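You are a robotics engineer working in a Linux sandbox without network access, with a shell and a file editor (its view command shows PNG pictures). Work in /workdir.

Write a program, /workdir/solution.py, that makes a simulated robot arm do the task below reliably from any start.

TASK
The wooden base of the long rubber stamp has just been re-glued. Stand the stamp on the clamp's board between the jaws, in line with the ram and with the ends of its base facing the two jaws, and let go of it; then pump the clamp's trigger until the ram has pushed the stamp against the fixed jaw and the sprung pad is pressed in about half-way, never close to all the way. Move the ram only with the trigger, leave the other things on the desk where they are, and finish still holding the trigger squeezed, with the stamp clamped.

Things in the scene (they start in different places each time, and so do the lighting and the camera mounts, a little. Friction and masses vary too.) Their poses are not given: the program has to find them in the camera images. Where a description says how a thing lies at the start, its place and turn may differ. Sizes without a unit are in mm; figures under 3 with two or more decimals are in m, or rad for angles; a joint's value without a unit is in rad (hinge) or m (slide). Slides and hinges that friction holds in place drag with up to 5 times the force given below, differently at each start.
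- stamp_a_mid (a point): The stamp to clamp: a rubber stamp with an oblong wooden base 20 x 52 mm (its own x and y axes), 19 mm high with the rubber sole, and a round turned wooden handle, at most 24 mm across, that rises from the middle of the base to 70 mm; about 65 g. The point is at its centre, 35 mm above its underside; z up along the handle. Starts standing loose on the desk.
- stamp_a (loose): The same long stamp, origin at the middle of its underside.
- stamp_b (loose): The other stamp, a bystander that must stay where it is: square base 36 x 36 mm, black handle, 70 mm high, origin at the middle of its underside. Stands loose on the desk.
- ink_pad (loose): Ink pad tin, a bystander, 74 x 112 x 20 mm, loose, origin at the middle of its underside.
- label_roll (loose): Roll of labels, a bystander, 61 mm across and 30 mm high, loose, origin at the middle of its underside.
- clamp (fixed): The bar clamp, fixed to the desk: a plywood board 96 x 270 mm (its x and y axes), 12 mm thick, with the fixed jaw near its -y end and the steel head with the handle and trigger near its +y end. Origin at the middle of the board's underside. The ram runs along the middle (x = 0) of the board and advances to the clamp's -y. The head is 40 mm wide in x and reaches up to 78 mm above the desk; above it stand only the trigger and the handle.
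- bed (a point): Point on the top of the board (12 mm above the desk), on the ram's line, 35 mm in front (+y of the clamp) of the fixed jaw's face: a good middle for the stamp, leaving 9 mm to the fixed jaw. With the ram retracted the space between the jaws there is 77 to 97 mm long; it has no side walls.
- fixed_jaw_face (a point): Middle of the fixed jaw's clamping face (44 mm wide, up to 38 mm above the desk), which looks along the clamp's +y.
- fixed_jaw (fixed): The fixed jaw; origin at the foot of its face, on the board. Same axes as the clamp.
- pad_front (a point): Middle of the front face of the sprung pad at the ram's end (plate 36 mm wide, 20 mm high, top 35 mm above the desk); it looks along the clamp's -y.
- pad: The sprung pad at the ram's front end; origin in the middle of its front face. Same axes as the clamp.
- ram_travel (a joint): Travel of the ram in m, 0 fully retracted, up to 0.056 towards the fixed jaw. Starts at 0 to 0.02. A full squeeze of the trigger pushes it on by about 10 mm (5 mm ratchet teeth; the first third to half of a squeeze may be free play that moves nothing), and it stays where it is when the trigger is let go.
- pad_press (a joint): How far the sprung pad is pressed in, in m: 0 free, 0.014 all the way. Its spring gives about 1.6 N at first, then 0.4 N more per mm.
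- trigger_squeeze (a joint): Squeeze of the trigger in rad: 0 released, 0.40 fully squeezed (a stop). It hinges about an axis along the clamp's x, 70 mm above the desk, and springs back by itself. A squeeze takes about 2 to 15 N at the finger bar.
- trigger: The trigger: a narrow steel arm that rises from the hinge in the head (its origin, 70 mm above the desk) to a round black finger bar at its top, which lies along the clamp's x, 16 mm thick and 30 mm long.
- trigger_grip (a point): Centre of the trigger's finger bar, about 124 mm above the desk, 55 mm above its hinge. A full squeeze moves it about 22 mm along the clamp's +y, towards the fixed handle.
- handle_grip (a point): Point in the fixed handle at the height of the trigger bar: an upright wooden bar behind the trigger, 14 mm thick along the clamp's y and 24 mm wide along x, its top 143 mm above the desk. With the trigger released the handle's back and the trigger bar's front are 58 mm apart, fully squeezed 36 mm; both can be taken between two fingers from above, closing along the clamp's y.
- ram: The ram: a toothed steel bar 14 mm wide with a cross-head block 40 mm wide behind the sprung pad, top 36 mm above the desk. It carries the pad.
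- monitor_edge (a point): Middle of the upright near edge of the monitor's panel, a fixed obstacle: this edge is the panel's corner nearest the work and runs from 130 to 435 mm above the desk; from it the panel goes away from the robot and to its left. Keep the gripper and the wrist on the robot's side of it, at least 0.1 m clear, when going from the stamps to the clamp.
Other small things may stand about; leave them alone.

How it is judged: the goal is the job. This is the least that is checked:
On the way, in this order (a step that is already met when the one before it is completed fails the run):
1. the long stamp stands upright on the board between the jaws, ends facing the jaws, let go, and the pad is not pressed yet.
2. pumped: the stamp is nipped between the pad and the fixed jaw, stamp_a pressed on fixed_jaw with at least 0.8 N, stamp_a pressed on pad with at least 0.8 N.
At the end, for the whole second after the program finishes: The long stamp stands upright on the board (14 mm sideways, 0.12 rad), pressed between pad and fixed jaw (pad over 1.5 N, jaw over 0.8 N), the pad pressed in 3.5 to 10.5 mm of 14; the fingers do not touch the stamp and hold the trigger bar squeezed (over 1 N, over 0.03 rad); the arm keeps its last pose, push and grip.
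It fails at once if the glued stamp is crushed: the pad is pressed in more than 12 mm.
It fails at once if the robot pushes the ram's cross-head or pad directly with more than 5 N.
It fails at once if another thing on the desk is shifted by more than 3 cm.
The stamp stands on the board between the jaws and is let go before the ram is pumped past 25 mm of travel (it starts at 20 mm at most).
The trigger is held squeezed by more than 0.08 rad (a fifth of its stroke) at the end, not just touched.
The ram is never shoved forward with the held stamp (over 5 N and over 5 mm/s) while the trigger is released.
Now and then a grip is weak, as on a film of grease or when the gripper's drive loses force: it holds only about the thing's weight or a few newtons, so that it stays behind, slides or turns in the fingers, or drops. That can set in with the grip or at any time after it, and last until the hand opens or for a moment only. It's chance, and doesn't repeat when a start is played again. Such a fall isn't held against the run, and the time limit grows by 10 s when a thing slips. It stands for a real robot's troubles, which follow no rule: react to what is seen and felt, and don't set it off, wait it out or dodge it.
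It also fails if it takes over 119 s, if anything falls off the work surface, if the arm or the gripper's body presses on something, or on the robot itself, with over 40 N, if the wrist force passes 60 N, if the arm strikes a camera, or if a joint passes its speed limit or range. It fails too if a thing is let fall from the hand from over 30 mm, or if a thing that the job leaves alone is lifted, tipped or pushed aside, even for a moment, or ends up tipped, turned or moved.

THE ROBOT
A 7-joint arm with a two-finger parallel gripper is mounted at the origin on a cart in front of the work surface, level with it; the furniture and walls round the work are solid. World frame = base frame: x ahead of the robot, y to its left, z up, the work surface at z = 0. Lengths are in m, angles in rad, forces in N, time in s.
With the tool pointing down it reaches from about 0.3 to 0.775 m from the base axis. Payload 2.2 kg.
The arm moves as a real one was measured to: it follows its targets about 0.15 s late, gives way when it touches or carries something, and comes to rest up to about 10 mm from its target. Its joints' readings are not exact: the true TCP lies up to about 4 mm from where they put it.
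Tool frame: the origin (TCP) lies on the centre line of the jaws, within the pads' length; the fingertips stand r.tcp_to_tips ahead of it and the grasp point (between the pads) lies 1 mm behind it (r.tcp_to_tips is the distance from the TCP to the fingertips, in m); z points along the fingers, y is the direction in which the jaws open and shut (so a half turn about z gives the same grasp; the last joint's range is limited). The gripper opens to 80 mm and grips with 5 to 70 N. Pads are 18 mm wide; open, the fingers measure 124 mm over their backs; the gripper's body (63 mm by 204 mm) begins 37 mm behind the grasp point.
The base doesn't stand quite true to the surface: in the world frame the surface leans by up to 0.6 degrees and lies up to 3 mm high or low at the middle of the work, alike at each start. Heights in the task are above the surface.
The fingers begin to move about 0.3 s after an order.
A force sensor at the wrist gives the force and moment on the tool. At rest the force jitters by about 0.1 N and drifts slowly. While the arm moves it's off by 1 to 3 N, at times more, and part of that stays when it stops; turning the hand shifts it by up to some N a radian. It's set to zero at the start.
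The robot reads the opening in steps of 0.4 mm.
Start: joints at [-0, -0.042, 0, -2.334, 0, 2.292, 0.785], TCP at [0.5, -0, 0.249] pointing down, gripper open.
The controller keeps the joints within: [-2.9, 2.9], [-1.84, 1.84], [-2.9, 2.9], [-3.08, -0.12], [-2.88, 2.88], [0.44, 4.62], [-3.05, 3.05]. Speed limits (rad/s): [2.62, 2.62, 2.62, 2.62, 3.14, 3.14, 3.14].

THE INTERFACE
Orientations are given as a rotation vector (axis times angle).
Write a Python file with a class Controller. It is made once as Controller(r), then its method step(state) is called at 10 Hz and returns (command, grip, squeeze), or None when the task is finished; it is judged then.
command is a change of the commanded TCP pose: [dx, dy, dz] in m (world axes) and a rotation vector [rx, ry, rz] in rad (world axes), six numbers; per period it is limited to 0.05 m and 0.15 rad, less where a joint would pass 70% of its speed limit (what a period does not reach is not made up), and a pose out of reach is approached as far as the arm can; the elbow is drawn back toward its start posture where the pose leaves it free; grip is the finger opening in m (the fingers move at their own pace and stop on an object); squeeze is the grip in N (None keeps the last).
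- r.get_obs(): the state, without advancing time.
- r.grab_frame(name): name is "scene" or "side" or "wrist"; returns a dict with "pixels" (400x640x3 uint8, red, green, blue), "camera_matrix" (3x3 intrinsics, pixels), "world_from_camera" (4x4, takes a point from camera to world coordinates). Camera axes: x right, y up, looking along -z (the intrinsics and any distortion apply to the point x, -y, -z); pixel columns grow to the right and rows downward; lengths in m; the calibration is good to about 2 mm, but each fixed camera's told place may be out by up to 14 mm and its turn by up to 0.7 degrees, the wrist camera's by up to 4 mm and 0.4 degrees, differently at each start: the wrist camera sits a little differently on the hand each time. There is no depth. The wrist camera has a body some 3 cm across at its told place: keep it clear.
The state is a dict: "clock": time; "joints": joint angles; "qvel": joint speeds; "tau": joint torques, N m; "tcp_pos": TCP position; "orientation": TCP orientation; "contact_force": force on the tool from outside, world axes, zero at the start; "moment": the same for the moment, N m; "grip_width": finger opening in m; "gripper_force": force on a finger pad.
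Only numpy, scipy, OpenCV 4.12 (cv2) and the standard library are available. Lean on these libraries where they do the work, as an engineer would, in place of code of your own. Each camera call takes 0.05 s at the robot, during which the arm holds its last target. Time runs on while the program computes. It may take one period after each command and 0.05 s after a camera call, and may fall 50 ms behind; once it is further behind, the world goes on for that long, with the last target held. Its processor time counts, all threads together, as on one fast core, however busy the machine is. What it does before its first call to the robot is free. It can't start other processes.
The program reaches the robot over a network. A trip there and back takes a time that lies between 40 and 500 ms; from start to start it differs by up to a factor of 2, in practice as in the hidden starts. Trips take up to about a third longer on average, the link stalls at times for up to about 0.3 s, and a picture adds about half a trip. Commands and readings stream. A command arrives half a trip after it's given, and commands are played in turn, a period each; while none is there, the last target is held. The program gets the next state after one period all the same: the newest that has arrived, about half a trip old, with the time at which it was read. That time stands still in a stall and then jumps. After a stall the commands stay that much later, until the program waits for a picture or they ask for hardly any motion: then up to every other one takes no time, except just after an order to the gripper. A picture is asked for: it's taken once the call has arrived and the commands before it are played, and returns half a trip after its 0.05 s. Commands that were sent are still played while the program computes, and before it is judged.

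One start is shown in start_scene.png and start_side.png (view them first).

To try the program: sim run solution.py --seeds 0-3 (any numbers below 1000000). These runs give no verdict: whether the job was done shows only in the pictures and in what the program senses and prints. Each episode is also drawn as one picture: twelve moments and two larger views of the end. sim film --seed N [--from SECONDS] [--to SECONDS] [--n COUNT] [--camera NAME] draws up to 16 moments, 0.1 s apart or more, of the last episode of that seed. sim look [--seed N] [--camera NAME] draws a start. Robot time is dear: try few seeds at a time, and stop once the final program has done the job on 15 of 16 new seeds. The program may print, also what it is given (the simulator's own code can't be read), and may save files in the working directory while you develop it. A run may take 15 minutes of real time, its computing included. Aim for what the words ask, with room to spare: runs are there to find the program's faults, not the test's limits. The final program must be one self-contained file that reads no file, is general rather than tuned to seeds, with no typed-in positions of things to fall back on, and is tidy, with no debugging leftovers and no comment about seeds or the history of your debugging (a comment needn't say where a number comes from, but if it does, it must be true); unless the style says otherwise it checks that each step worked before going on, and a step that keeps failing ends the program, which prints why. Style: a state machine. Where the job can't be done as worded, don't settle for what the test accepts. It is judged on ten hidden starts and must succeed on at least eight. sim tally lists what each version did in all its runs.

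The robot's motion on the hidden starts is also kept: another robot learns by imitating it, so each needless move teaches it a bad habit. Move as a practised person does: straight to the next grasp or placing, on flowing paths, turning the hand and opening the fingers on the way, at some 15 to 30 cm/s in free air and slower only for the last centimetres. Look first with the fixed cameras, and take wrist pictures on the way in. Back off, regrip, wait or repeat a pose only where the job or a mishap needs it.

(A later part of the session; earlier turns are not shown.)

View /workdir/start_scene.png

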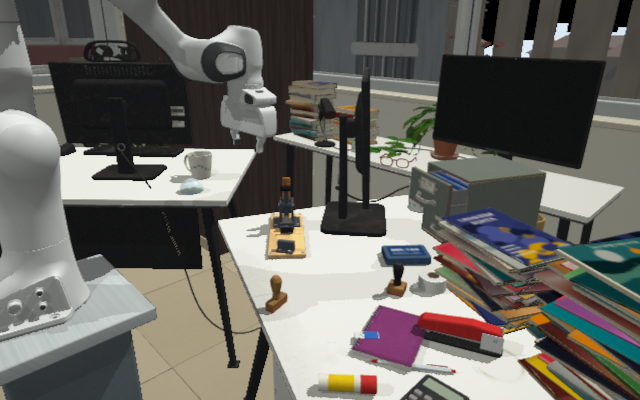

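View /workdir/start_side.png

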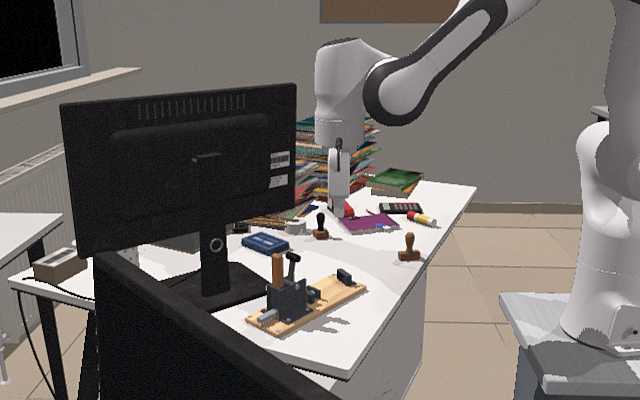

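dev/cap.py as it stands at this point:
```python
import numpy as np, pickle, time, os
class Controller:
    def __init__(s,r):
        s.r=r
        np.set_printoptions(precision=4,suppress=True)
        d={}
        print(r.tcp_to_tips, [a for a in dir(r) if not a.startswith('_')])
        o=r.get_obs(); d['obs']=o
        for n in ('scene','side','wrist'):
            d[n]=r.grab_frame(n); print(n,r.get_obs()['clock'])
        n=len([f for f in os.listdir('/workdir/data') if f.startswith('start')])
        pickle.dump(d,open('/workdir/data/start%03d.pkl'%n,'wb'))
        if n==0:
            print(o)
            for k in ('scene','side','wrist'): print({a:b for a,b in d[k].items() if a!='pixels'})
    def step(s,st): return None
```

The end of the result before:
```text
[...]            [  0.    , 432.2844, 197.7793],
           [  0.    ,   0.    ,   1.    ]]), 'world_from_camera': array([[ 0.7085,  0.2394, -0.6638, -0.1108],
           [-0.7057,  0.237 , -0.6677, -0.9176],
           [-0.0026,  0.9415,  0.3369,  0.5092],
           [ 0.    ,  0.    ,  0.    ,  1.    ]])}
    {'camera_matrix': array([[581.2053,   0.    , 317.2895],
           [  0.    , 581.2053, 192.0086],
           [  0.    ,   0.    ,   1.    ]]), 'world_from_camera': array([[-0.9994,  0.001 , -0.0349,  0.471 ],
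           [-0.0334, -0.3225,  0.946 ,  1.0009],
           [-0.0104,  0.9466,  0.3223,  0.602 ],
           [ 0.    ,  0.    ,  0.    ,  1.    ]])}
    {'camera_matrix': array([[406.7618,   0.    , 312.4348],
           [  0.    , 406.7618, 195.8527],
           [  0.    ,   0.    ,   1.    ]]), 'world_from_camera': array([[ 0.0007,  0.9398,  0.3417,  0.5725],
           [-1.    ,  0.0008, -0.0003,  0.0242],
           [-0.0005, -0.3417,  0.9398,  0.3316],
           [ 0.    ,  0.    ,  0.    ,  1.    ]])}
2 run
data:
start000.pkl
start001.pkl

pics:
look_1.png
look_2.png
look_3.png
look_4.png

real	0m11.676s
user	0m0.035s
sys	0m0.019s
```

```bash
cd /workdir; sed -i "s/n=len.*/n=int(time.time()*1000)%10**8/; s/start%03d/start%08d/; s/; print(n,r.get_obs.*//; /print(r.tcp_to/d" dev/cap.py; rm data/*; for s in 0 1 2 3 4 5 6 7 8 9 10 11; do sim run dev/cap.py --seeds $s >/dev/null; mv data/start0*.pkl data/start[1-9]*.pkl data/s$s.pkl 2>/dev/null; f=$(ls data/start* 2>/dev/null); [ -n "$f" ] && mv $f data/s$s.pkl; done; ls data
cat > dev/mont.py <<'E'
import pickle,numpy as np,cv2
for cam,(x0,y0,x1,y1) in dict(scene=(200,160,480,340),side=(200,190,480,370)).items():
    t=[]
    for s in range(12):
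        d=pickle.load(open(f'data/s{s}.pkl','rb'))
        im=cv2.resize(d[cam]['pixels'][y0:y1,x0:x1,::-1],None,fx=2,fy=2,interpolation=cv2.INTER_CUBIC)
        cv2.putText(im,str(s),(5,20),0,.7,(0,0,255),2); t.append(im)
    cv2.imwrite(f'pics/m_{cam}.png',np.vstack([np.hstack(t[i:i+3]) for i in range(0,12,3)]))
E
python3 dev/mont.py
```

View /workdir/pics/m_scene.png

View /workdir/pics/m_side.png

```text
s0.pkl
s1.pkl
s10.pkl
s11.pkl
s2.pkl
s3.pkl
s4.pkl
s5.pkl
s6.pkl
s7.pkl
s8.pkl
s9.pkl
```

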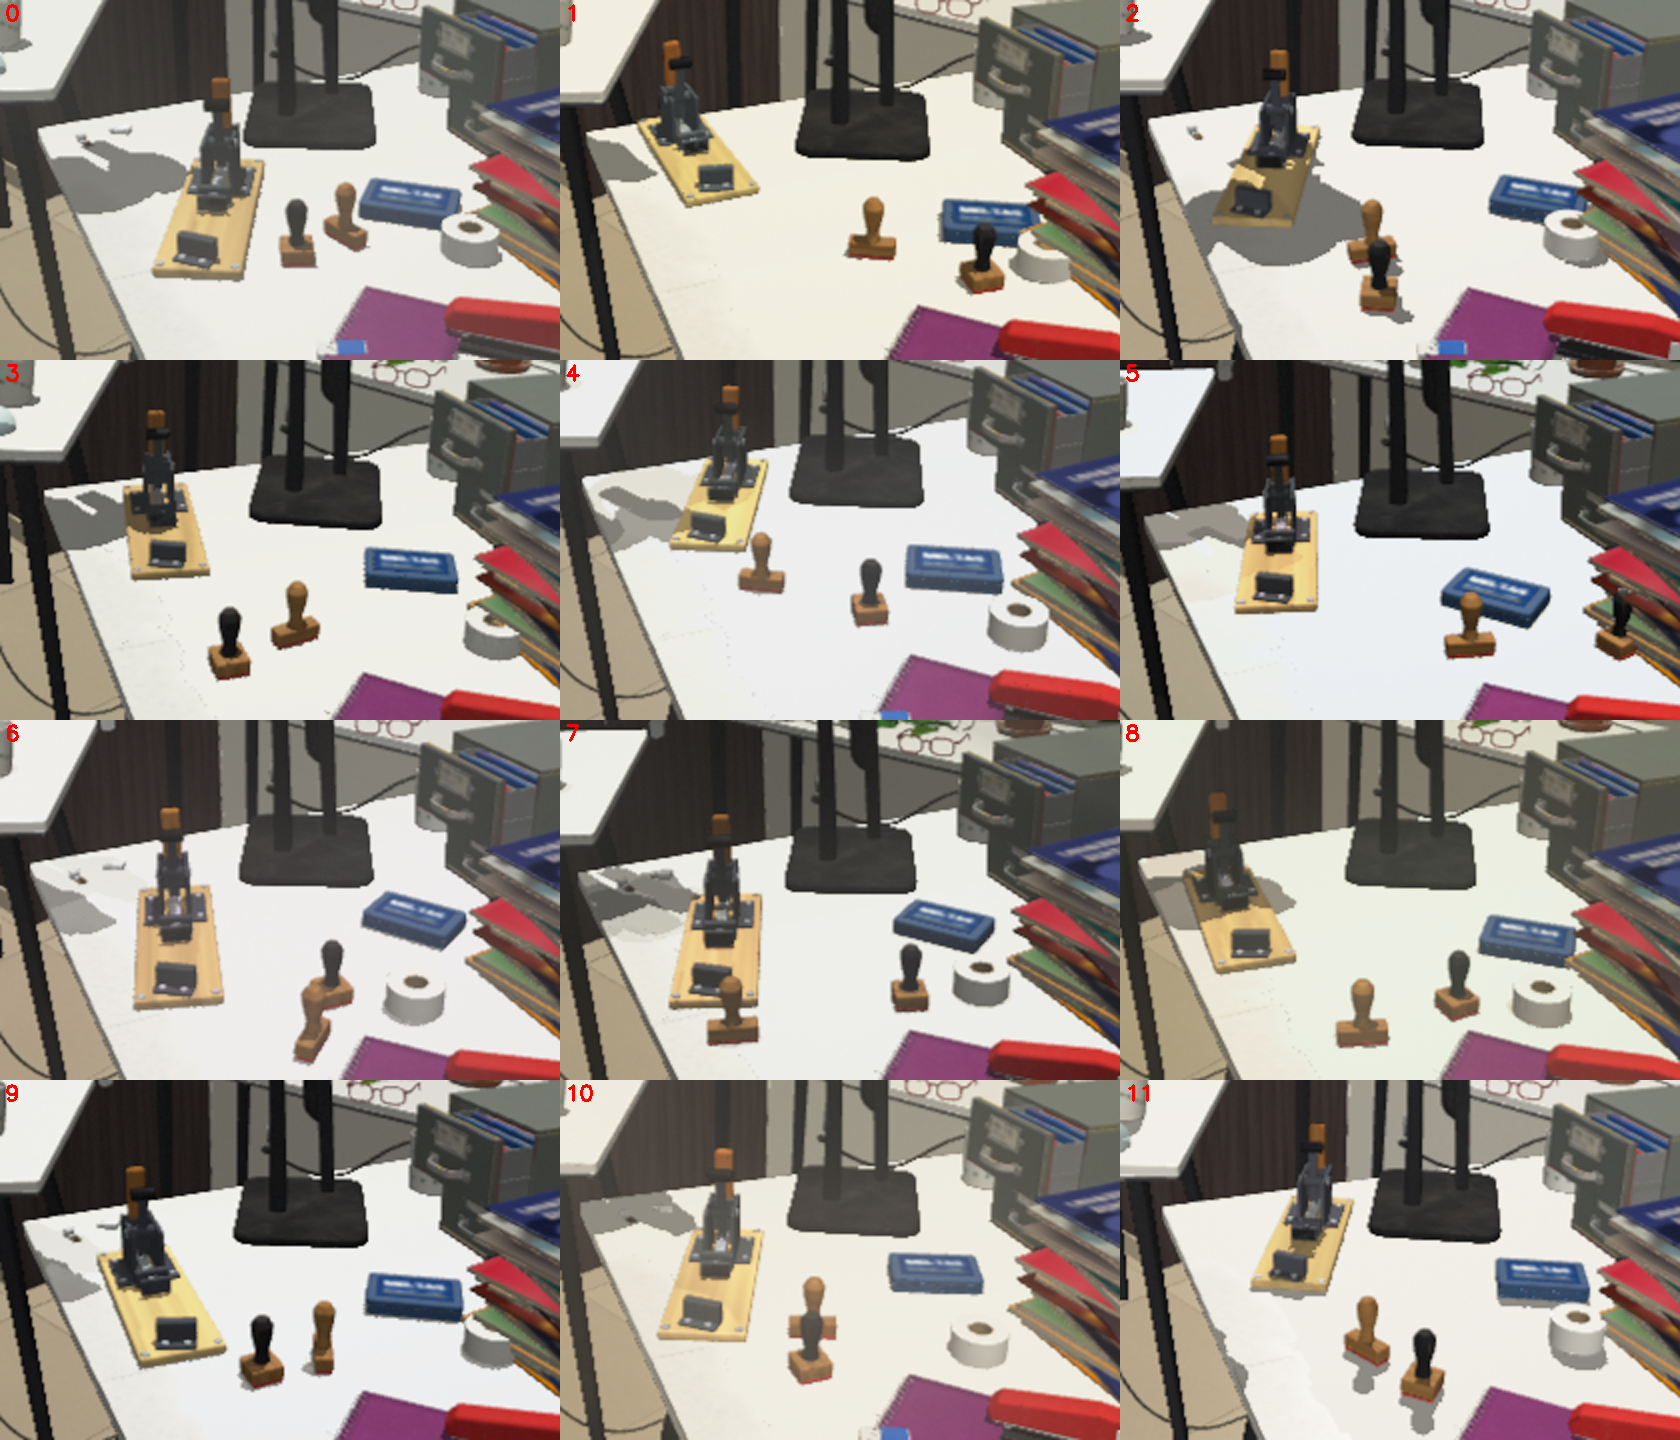

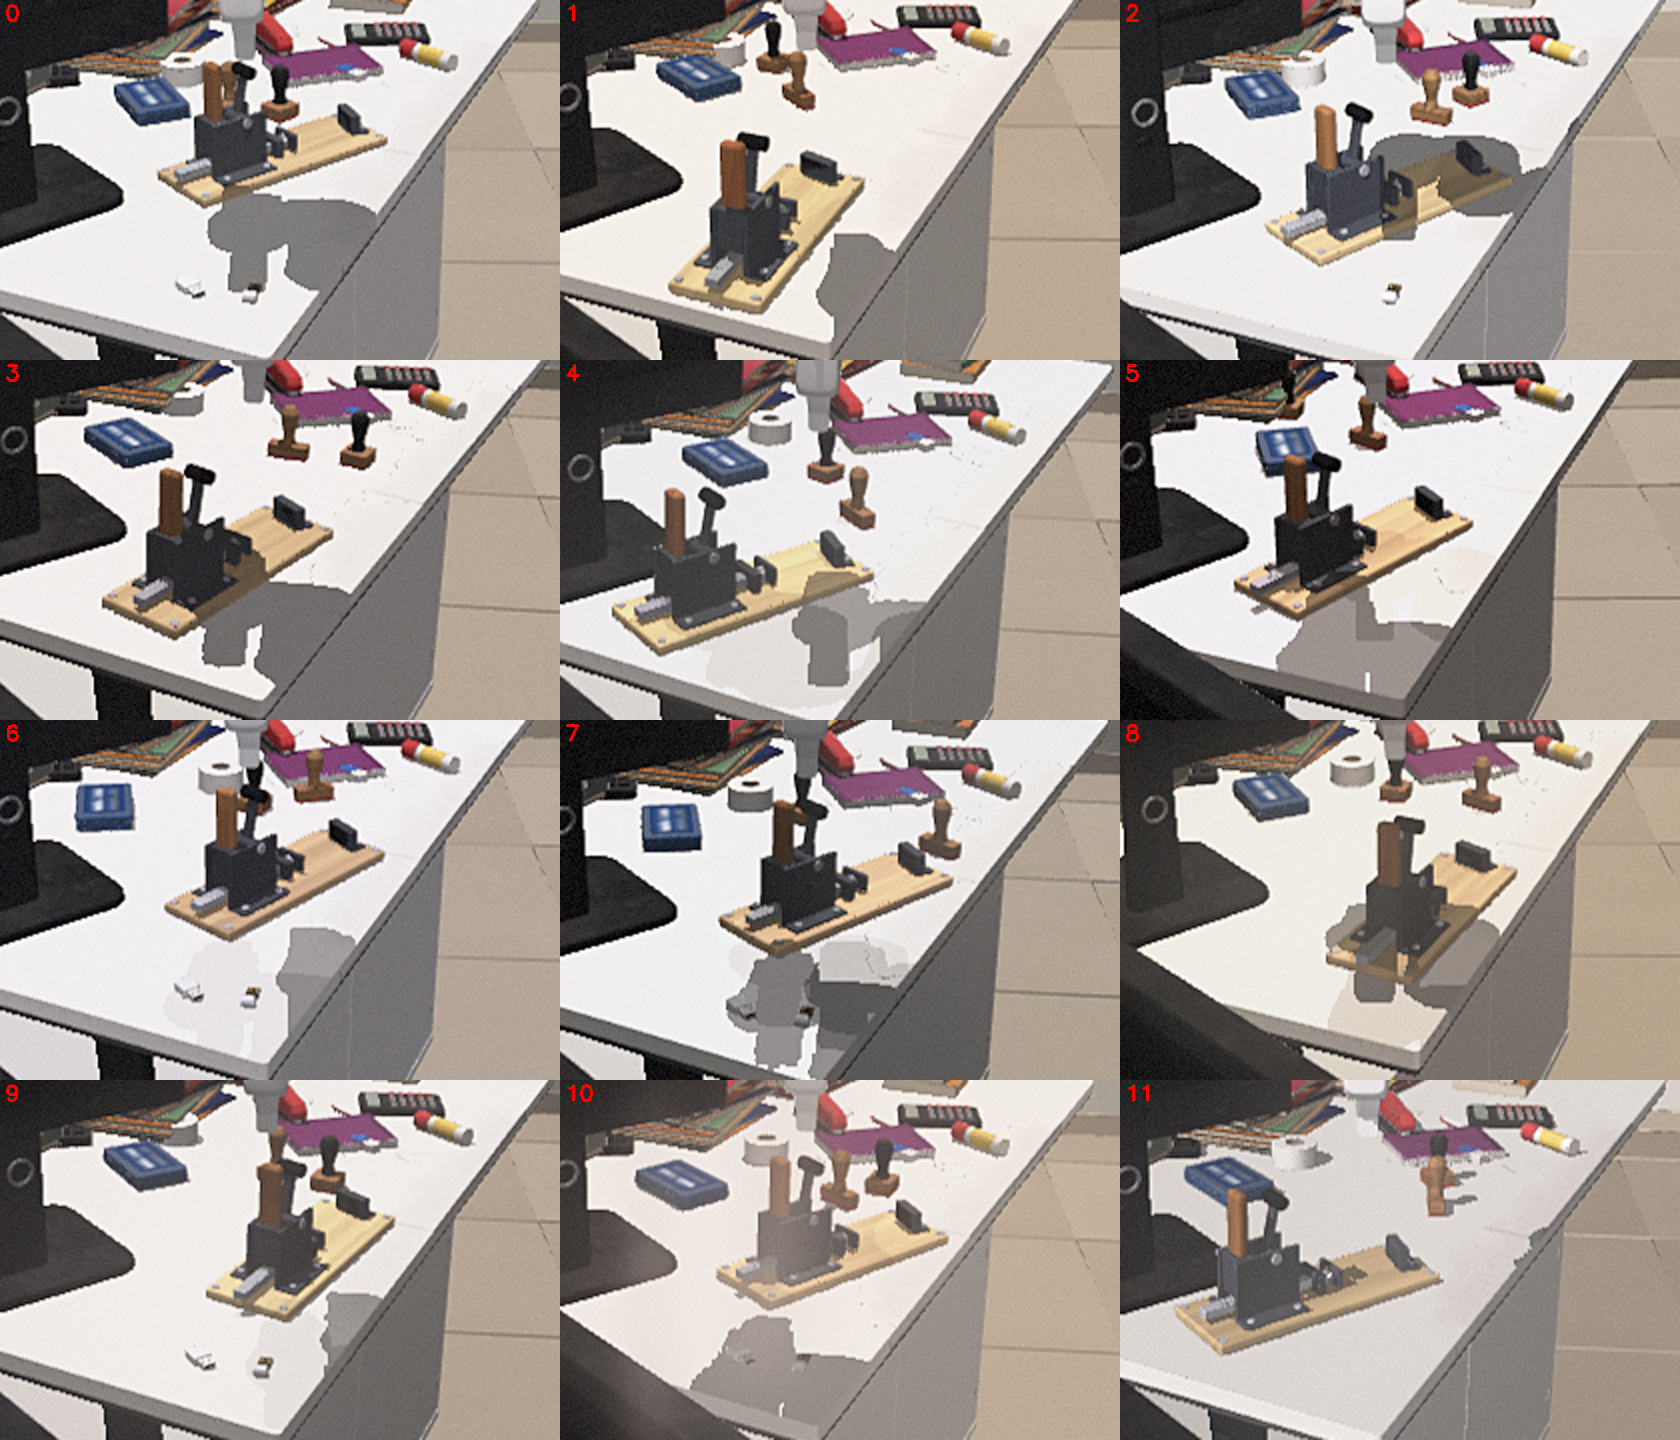

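```bash
cd /workdir; cat > dev/rect.py <<'E'
import pickle,numpy as np,cv2
def proj(f,P):
    T=np.linalg.inv(f['world_from_camera']); p=P@T[:3,:3].T+T[:3,3]; p=p*[1,-1,-1]
    q=p@f['camera_matrix'].T; return q[...,:2]/q[...,2:]
xs=np.arange(.3,.9,.0015); ys=np.arange(.35,-.45,-.0015)
X,Y=np.meshgrid(xs,ys)
t=[];w=[]
for s in range(12):
    d=pickle.load(open(f'data/s{s}.pkl','rb'))
    ims=[]
    for c in('scene','side'):
        uv=proj(d[c],np.dstack([X,Y,X*0+.012])).astype('f4')
        ims.append(cv2.remap(d[c]['pixels'][...,::-1],uv[...,0],uv[...,1],1))
    im=cv2.addWeighted(ims[0],.5,ims[1],.5,0)
    for x in np.arange(.3,.9,.1):
        for y in np.arange(-.4,.35,.1): cv2.circle(im,(int((x-.3)/.0015),int((.35-y)/.0015)),3 if abs(y)>.01 else 5,(0,0,255),-1)
    t.append(im); w.append(cv2.resize(d['wrist']['pixels'][...,::-1],None,fx=.75,fy=.75))
    print(s,[ (np.round(d[c]['camera_matrix'][[0,0,1],[0,2,2]],1),np.round(d[c]['world_from_camera'][:3,3],3)) for c in('scene','side','wrist')])
cv2.imwrite('pics/m_rect.png',np.vstack([np.hstack(t[i:i+4]) for i in range(0,12,4)]))
cv2.imwrite('pics/m_wrist.png',np.vstack([np.hstack(w[i:i+3]) for i in range(0,12,3)]))
E
python3 dev/rect.py
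```

View /workdir/pics/m_rect.png

View /workdir/pics/m_wrist.png

```text
0 [(array([432.3, 323.8, 197.8]), array([-0.13 , -0.938,  0.514])), (array([581.2, 317.3, 192. ]), array([0.453, 0.997, 0.578])), (array([406.8, 312.4, 195.9]), array([0.573, 0.024, 0.332]))]
1 [(array([432.3, 323.8, 197.8]), array([-0.111, -0.918,  0.509])), (array([581.2, 317.3, 192. ]), array([0.471, 1.001, 0.602])), (array([406.8, 312.4, 195.9]), array([0.573, 0.024, 0.332]))]
2 [(array([432.3, 323.8, 197.8]), array([-0.138, -0.932,  0.515])), (array([581.2, 317.3, 192. ]), array([0.478, 1.001, 0.599])), (array([406.8, 312.4, 195.9]), array([0.573, 0.024, 0.332]))]
3 [(array([432.3, 323.8, 197.8]), array([-0.126, -0.919,  0.52 ])), (array([581.2, 317.3, 192. ]), array([0.453, 1.002, 0.597])), (array([406.8, 312.4, 195.9]), array([0.573, 0.024, 0.332]))]
4 [(array([432.3, 323.8, 197.8]), array([-0.12 , -0.91 ,  0.538])), (array([581.2, 317.3, 192. ]), array([0.46 , 0.999, 0.603])), (array([406.8, 312.4, 195.9]), array([0.573, 0.024, 0.332]))]
5 [(array([432.3, 323.8, 197.8]), array([-0.12 , -0.906,  0.512])), (array([581.2, 317.3, 192. ]), array([0.478, 0.99 , 0.592])), (array([406.8, 312.4, 195.9]), array([0.573, 0.024, 0.332]))]
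6 [(array([432.3, 323.8, 197.8]), array([-0.111, -0.904,  0.538])), (array([581.2, 317.3, 192. ]), array([0.453, 0.999, 0.608])), (array([406.8, 312.4, 195.9]), array([0.573, 0.024, 0.332]))]
7 [(array([432.3, 323.8, 197.8]), array([-0.146, -0.925,  0.506])), (array([581.2, 317.3, 192. ]), array([0.453, 0.982, 0.577])), (array([406.8, 312.4, 195.9]), array([0.573, 0.024, 0.332]))]
8 [(array([432.3, 323.8, 197.8]), array([-0.141, -0.914,  0.529])), (array([581.2, 317.3, 192. ]), array([0.479, 1.   , 0.601])), (array([406.8, 312.4, 195.9]), array([0.573, 0.024, 0.332]))]
9 [(array([432.3, 323.8, 197.8]), array([-0.139, -0.902,  0.511])), (array([581.2, 317.3, 192. ]), array([0.471, 0.98 , 0.582])), (array([406.8, 312.4, 195.9]), array([0.573, 0.024, 0.332]))]
10 [(array([432.3, 323.8, 197.8]), array([-0.144, -0.91 ,  0.511])), (array([581.2, 317.3, 192. ]), array([0.467, 1.024, 0.583])), (array([406.8, 312.4, 195.9]), array([0.573, 0.024, 0.332]))]
11 [(array([432.3, 323.8, 197.8]), array([-0.145, -0.912,  0.529])), (array([581.2, 317.3, 192. ]), array([0.461, 0.993, 0.592])), (array([406.8, 312.4, 195.9]), array([0.573, 0.024, 0.332]))]
```

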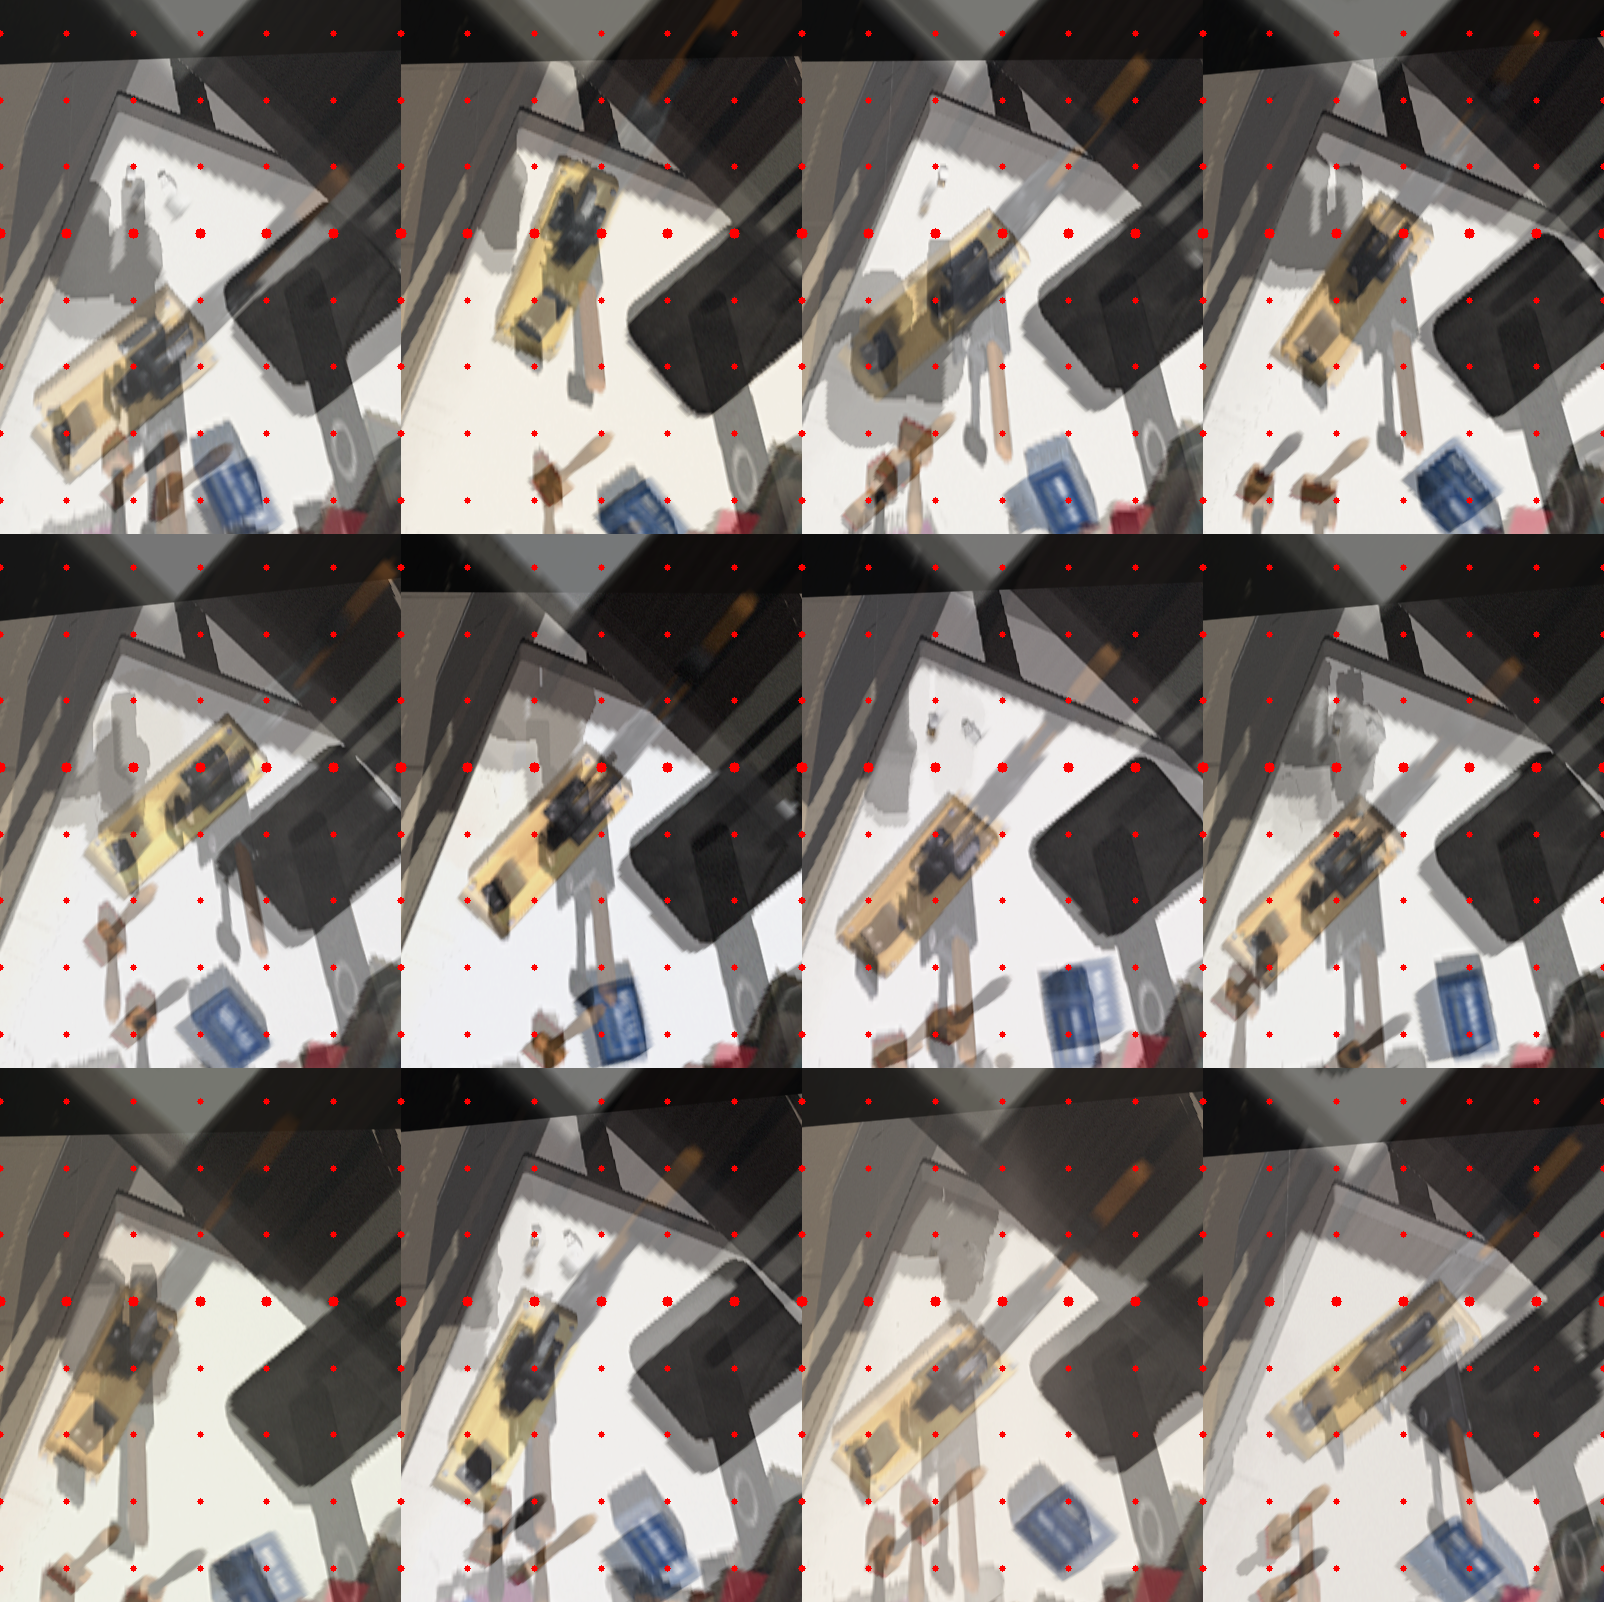

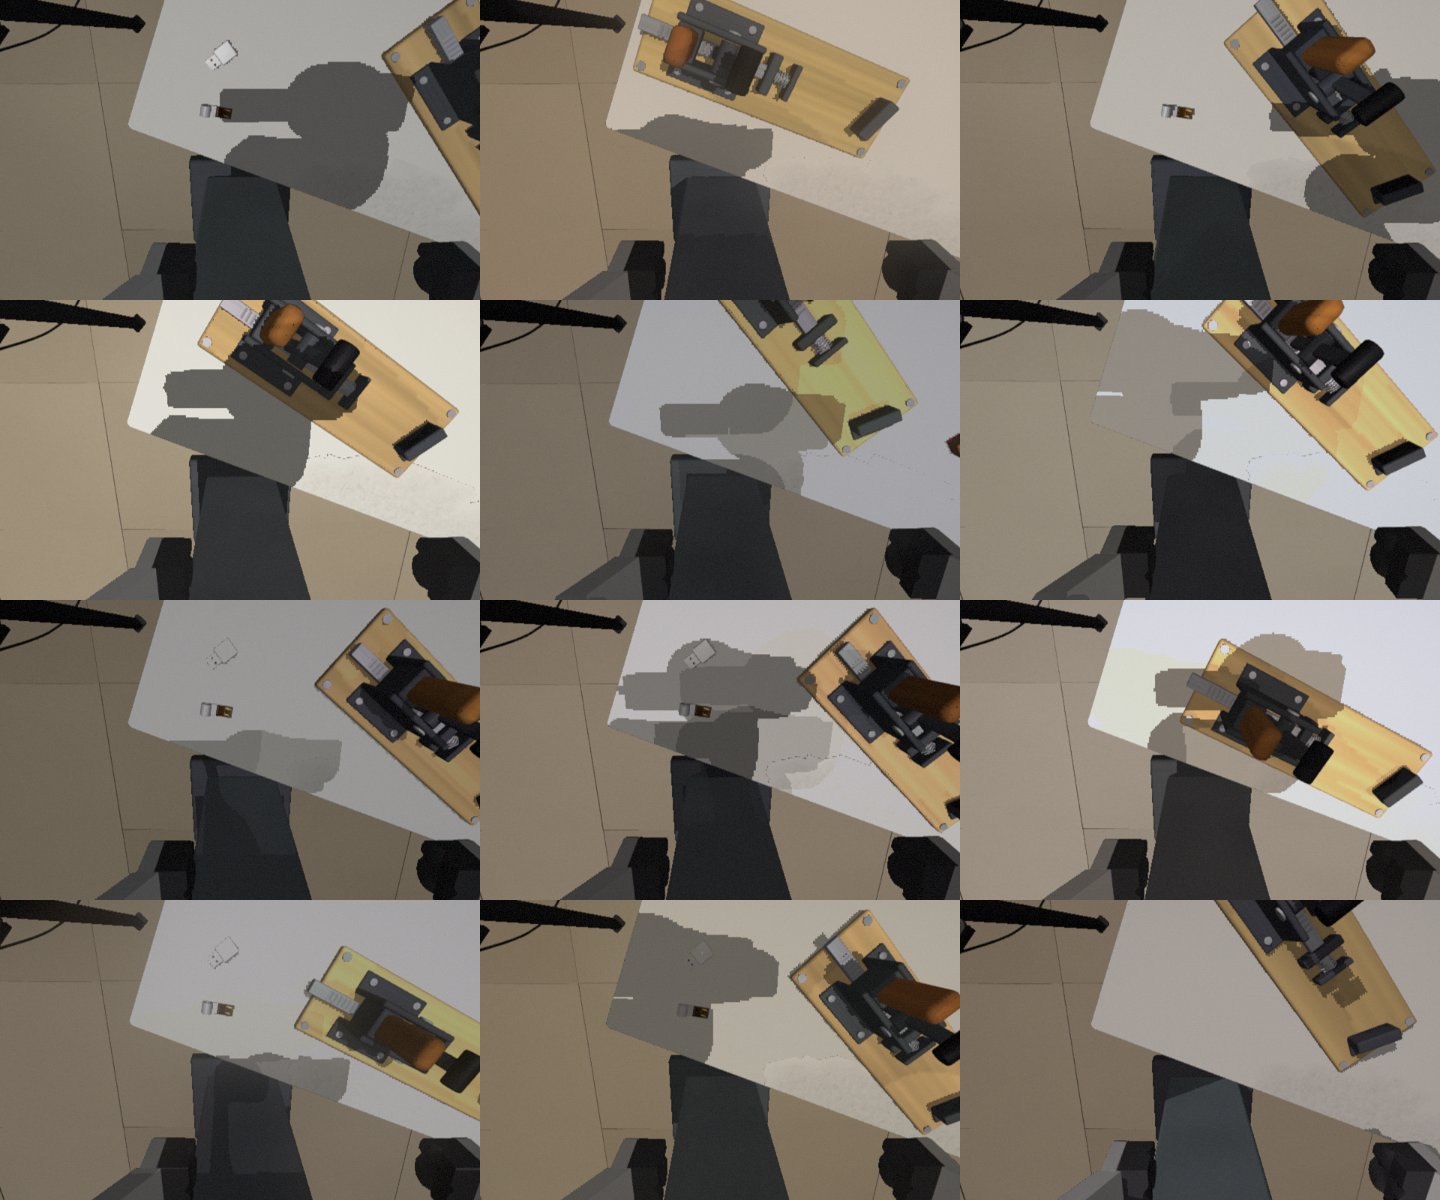

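```bash
cd /workdir; cat > dev/explore.py <<'E'
import numpy as np, pickle
from scipy.spatial.transform import Rotation as R
class Controller:
    def __init__(s,r):
        s.r=r; o=r.get_obs(); s.p=o['tcp_pos'].copy(); s.yaw=0; s.log=[]; s.fr=[]; s.g=.08; s.gen=s.run()
    def move(s,p,yaw,T):
        p=np.array(p);n=int(T*10); p0=s.p.copy(); y0=s.yaw
        for i in range(1,n+1):
            u=i/n; u=u**3*(10-15*u+6*u*u)
            q=p0+(p-p0)*u; y=y0+(yaw-y0)*u
            c=np.r_[q-s.p,0,0,y-s.yaw]; s.p=q; s.yaw=y
            yield c
        for i in range(8): yield np.zeros(6)
        s.fr.append((s.r.grab_frame('wrist'),s.r.get_obs()))
        print(np.round(s.p,4),np.round(s.st['tcp_pos']-s.p,4),np.round((R.from_rotvec(s.st['orientation'])*(R.from_euler('z',yaw)*R.from_euler('x',np.pi)).inv()).as_rotvec(),4),np.round(s.st['contact_force'],1),np.round(s.st['joints'],2))
    def run(s):
        c=np.array([.533,-.035]); a=np.radians(-22); ex=np.array([np.cos(a),np.sin(a)]); ey=np.array([-ex[1],ex[0]])
        yield from s.move([*(c+ey*.04),.20],a,1.2)
        yield from s.move([*(c+ey*.04),.165],a,.6)
        yield from s.move([*(c-ey*.03+ex*.06),.18],a,1)
        yield from s.move([*(c-ey*.03-ex*.06),.18],a,1)
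        yield from s.move([*(c-ey*.08),.18],a-1.2,1.5)
        yield from s.move([*(c-ey*.08),.11],a-1.5,1)
        yield from s.move([.5,-.36,.17],-1.2,1.5)
        yield from s.move([.52,-.37,.11],-1.2,1)
        yield from s.move([.50,-.45,.11],-1.8,1)
        pickle.dump((s.log,s.fr),open('/workdir/data/ex1.pkl','wb'))
    def step(s,st):
        s.st=st; s.log.append((st,s.p.copy(),s.yaw))
        c=next(s.gen,None)
        return None if c is None else (c,s.g,20)
E
sim run dev/explore.py --seeds 1; python3 - <<'E'
import pickle,cv2,numpy as np
log,fr=pickle.load(open('data/ex1.pkl','rb'))
ims=[f['pixels'][...,::-1] for f,o in fr]
cv2.imwrite('pics/a.png',np.vstack([np.hstack(ims[i:i+3]) for i in (0,3,6)]))
np.set_printoptions(precision=4,suppress=True,linewidth=150)
for st,p,y in log[:45]+log[108:135]: print(round(st['clock'],3),p,st['tcp_pos'],st['contact_force'])
E
```

View /workdir/pics/a.png

```text
seed 1: ran (22.21 s)
  peaks (forces smoothed over 0.04 s; joint_speed as a share of its limit): {'wrist_N': 1.23, 'joint_speed': 0.42}
  printed:
    [0.548  0.0021 0.2   ] [-0.0054 -0.0019  0.0008] [0.0001 0.0155 0.0125] [-0.7 -0.1  0.1] [ 0.    0.16  0.   -2.21  0.    2.36  1.16]
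    [0.548  0.0021 0.165 ] [-0.0036 -0.0019 -0.0012] [0.0002 0.0215 0.0123] [-0.6 -0.3  0. ] [ 0.    0.23  0.   -2.22  0.    2.43  1.16]
    [ 0.5774 -0.0853  0.18  ] [-0.0024 -0.0008  0.0005] [-0.0155 -0.0137 -0.0114] [-0.8 -0.   0.2] [-0.1   0.28 -0.05 -2.11 -0.    2.4   1.04]
    [ 0.4661 -0.0403  0.18  ] [ 0.0002 -0.002  -0.0024] [0.0026 0.0273 0.0115] [-0.4 -0.   0.2] [-0.09  0.02 -0.   -2.47 -0.    2.47  1.07]
    [ 0.503  -0.1092  0.18  ] [-0.0032  0.0002  0.0006] [-0.0105 -0.0058  0.018 ] [-1.9  0.5 -0.1] [-0.13  0.11 -0.08 -2.35 -0.    2.47  2.14]
    [ 0.503  -0.1092  0.11  ] [-0.0053  0.0002  0.0007] [-0.0057  0.0237  0.0181] [-2.4  1.2  0.3] [-0.14  0.27 -0.07 -2.35  0.02  2.6   2.43]
    [ 0.5  -0.36  0.17] [-0.0016  0.0026  0.0006] [-0.0139 -0.008  -0.0157] [-1.9 -0.3 -0.2] [-0.57  0.38 -0.05 -1.98  0.02  2.38  1.37]
    [ 0.52 -0.37  0.11] [-0.0043  0.0045  0.0017] [ 0.005   0.0172 -0.0096] [-1.6  0.1  0.1] [-0.59  0.54 -0.03 -1.88  0.02  2.41  1.37]
    [ 0.5  -0.45  0.11] [-0.0027  0.0025  0.0014] [-0.0171 -0.0004  0.0156] [-2.4  0.4  0.1] [-0.63  0.63 -0.11 -1.75  0.08  2.38  1.8 ]
seed 1 drawn, picture: /workdir/pics/film_15_1.png
1 run
0.0 [0.499  0.     0.2484] [0.499  0.     0.2484] [0. 0. 0.]
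0.0 [0.4992 0.     0.2482] [0.499  0.     0.2484] [0. 0. 0.]
0.075 [0.5007 0.0001 0.2467] [0.499  0.     0.2484] [ 0.1831  0.0312 -0.1202]
0.2 [0.5041 0.0002 0.2434] [ 0.499  -0.      0.2484] [-0.0816 -0.0848 -0.2274]
0.3 [0.5093 0.0004 0.2382] [0.499  0.     0.2484] [-0.16   -0.1489 -0.0211]
0.392 [0.516  0.0007 0.2316] [0.499  0.     0.2484] [-0.05   -0.0778 -0.0417]
0.483 [0.5235 0.001  0.2242] [ 0.4989 -0.      0.2478] [0.1796 0.3128 0.5068]
0.558 [0.531  0.0014 0.2168] [0.4986 0.     0.246 ] [0.3417 0.6902 1.0425]
0.675 [0.5377 0.0016 0.2102] [0.5007 0.     0.2414] [-1.2153  0.242  -0.4507]
0.767 [0.5429 0.0019 0.205 ] [ 0.5053 -0.      0.2362] [-0.1552  0.7093 -0.3702]
0.883 [0.5462 0.002  0.2017] [0.5129 0.     0.2282] [-0.8566 -0.0851  0.0417]
0.933 [0.5477 0.0021 0.2002] [ 0.5166 -0.      0.2244] [-1.1533  0.1176 -0.4037]
1.083 [0.548  0.0021 0.2   ] [0.5276 0.     0.213 ] [-1.2559  0.1775  0.2718]
1.2 [0.548  0.0021 0.2   ] [0.5346 0.     0.2059] [-0.2492 -0.0989 -0.842 ]
1.258 [0.548  0.0021 0.2   ] [0.5373 0.     0.2034] [-0.1543  0.5578 -0.5809]
1.4 [0.548  0.0021 0.2   ] [0.5412 0.0001 0.2005] [ 0.0286 -0.0396 -0.253 ]
1.467 [0.548  0.0021 0.2   ] [0.542  0.0002 0.2004] [-0.0869  0.2537 -0.4702]
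1.6 [0.548  0.0021 0.2   ] [0.5425 0.0002 0.2008] [-0.6824 -0.0346 -0.2804]
1.692 [0.548  0.0021 0.2   ] [0.5425 0.0002 0.2008] [-0.6333 -0.2218 -0.0937]
1.775 [0.548  0.0021 0.2   ] [0.5425 0.0002 0.2008] [-0.4716 -0.0352  0.0218]
1.883 [0.548  0.0021 0.2   ] [0.5425 0.0002 0.2008] [-0.655  -0.1308  0.0506]
2.417 [0.548  0.0021 0.1988] [0.5426 0.0002 0.2009] [-0.4271 -0.1883  0.0027]
2.525 [0.548  0.0021 0.1927] [0.5425 0.0002 0.2008] [-0.2788 -0.2214 -0.1015]
2.583 [0.548  0.0021 0.1825] [0.5426 0.0002 0.2008] [-0.6159 -0.1192  0.1694]
2.667 [0.548  0.0021 0.1723] [0.5425 0.0002 0.2008] [-0.4344 -0.2133 -0.0919]
2.817 [0.548  0.0021 0.1662] [0.5424 0.0002 0.2   ] [-0.9542 -0.4545  1.1316]
2.925 [0.548  0.0021 0.165 ] [0.5424 0.0002 0.1949] [-1.0182 -0.3068  1.2553]
3.008 [0.548  0.0021 0.165 ] [0.5424 0.0002 0.1868] [-1.3815 -0.0379  0.1657]
3.125 [0.548  0.0021 0.165 ] [0.5425 0.0002 0.1733] [-0.5416 -0.8233  0.2206]
3.225 [0.548  0.0021 0.165 ] [0.5432 0.0002 0.1655] [ 0.383 -0.128 -1.535]
3.325 [0.548  0.0021 0.165 ] [0.5438 0.0002 0.1635] [-0.6656 -0.0715 -0.4899]
3.417 [0.548  0.0021 0.165 ] [0.5442 0.0002 0.1638] [0.0214 0.1031 0.2773]
3.517 [0.548  0.0021 0.165 ] [0.5443 0.0002 0.1638] [-0.6381 -0.131   0.0353]
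3.6 [0.548  0.0021 0.165 ] [0.5443 0.0002 0.1638] [-0.4231 -0.0812 -0.2205]
3.717 [0.548  0.0021 0.165 ] [0.5443 0.0002 0.1638] [-0.6189 -0.3118  0.0431]
4.242 [0.5482 0.0013 0.1651] [0.5443 0.0002 0.1638] [-0.4498  0.0892  0.1756]
4.342 [ 0.5497 -0.003   0.1659] [0.5443 0.0002 0.1638] [-0.4035 -0.1766 -0.156 ]
4.458 [ 0.5528 -0.0122  0.1674] [0.5444 0.0002 0.1638] [-0.5561 -0.2661  0.1825]
4.542 [ 0.5573 -0.0257  0.1698] [0.5444 0.0002 0.1638] [-0.5975 -0.0781 -0.1191]
4.65 [ 0.5627 -0.0416  0.1725] [ 0.5448 -0.0002  0.1642] [-0.1258 -0.3315  0.2012]
4.75 [ 0.5681 -0.0576  0.1752] [ 0.5465 -0.0039  0.1656] [-0.0875  0.8865  0.2551]
4.842 [ 0.5726 -0.071   0.1776] [ 0.5488 -0.0109  0.1677] [-0.2402  0.9154 -0.2416]
4.95 [ 0.5757 -0.0802  0.1791] [ 0.5526 -0.024   0.1714] [-1.797  -0.4512 -0.4319]
5.042 [ 0.5771 -0.0845  0.1799] [ 0.5573 -0.0394  0.1751] [-1.714   0.0997  0.4208]
5.158 [ 0.5774 -0.0853  0.18  ] [ 0.5637 -0.06    0.1786] [-0.6879 -2.165   0.426 ]
12.858 [ 0.503  -0.1092  0.11  ] [ 0.4976 -0.1096  0.1107] [-2.5229  0.7899  0.2241]
12.967 [ 0.503  -0.1092  0.11  ] [ 0.4977 -0.1094  0.1107] [-2.2924  0.904   0.205 ]
13.058 [ 0.503  -0.1092  0.11  ] [ 0.4977 -0.1092  0.1107] [-2.5698  0.6629  0.1465]
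13.167 [ 0.503  -0.1092  0.11  ] [ 0.4978 -0.109   0.1107] [-2.4062  1.1679  0.2605]
13.65 [ 0.503  -0.1098  0.1102] [ 0.4977 -0.1089  0.1106] [-2.1206  0.8488  0.1657]
13.75 [ 0.503  -0.114   0.1112] [ 0.4977 -0.1089  0.1106] [-2.3208  0.712   0.2492]
13.842 [ 0.5029 -0.1237  0.1135] [ 0.4977 -0.1089  0.1106] [-2.3208  0.6906 -0.2119]
13.967 [ 0.5027 -0.1397  0.1173] [ 0.4977 -0.109   0.1107] [-2.5533  0.7979 -0.1075]
14.058 [ 0.5024 -0.1618  0.1226] [ 0.4978 -0.1096  0.1108] [-2.1669  0.9576 -0.1513]
14.133 [ 0.5021 -0.1888  0.129 ] [ 0.498  -0.1114  0.1112] [-2.4201  1.5243 -0.0953]
14.242 [ 0.5017 -0.219   0.1363] [ 0.4988 -0.1187  0.1129] [-2.5376  1.8346  1.2077]
14.358 [ 0.5013 -0.2502  0.1437] [ 0.4999 -0.136   0.1166] [-3.0837  1.7637  0.52  ]
14.45 [ 0.501  -0.2804  0.151 ] [ 0.5007 -0.1566  0.1214] [-3.7994  3.561  -0.8401]
14.558 [ 0.5006 -0.3074  0.1574] [ 0.5    -0.1864  0.129 ] [-2.8413  2.7047 -1.5609]
14.667 [ 0.5004 -0.3294  0.1627] [ 0.4981 -0.2193  0.1389] [-1.1958  0.5279  0.4039]
14.767 [ 0.5002 -0.3455  0.1665] [ 0.4963 -0.2505  0.1484] [-0.9055  0.9566 -0.869 ]
14.808 [ 0.5001 -0.3552  0.1688] [ 0.4956 -0.2632  0.152 ] [-1.876  -0.0946 -0.5539]
14.967 [ 0.5    -0.3593  0.1698] [ 0.4937 -0.3071  0.1627] [-2.6252 -1.318   1.1329]
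15.067 [ 0.5  -0.36  0.17] [ 0.4933 -0.3292  0.167 ] [-1.8193 -0.6369  1.4565]
15.133 [ 0.5  -0.36  0.17] [ 0.4935 -0.3406  0.169 ] [-2.2315 -1.604   0.1472]
15.258 [ 0.5  -0.36  0.17] [ 0.4947 -0.3541  0.1709] [-1.9917 -0.1805 -0.1663]
15.35 [ 0.5  -0.36  0.17] [ 0.4961 -0.358   0.1711] [-1.2561 -0.9539  0.2534]
15.433 [ 0.5  -0.36  0.17] [ 0.4973 -0.3585  0.1708] [-1.9086 -0.5819  0.7367]
15.533 [ 0.5  -0.36  0.17] [ 0.4982 -0.3577  0.1706] [-1.7904  0.2533 -0.1953]
15.625 [ 0.5  -0.36  0.17] [ 0.4986 -0.3572  0.1705] [-1.729   0.0141 -0.2752]
15.758 [ 0.5  -0.36  0.17] [ 0.4985 -0.3573  0.1706] [-1.8703  0.1396 -0.3155]
15.867 [ 0.5  -0.36  0.17] [ 0.4984 -0.3574  0.1706] [-1.8961 -0.3029 -0.1625]
```

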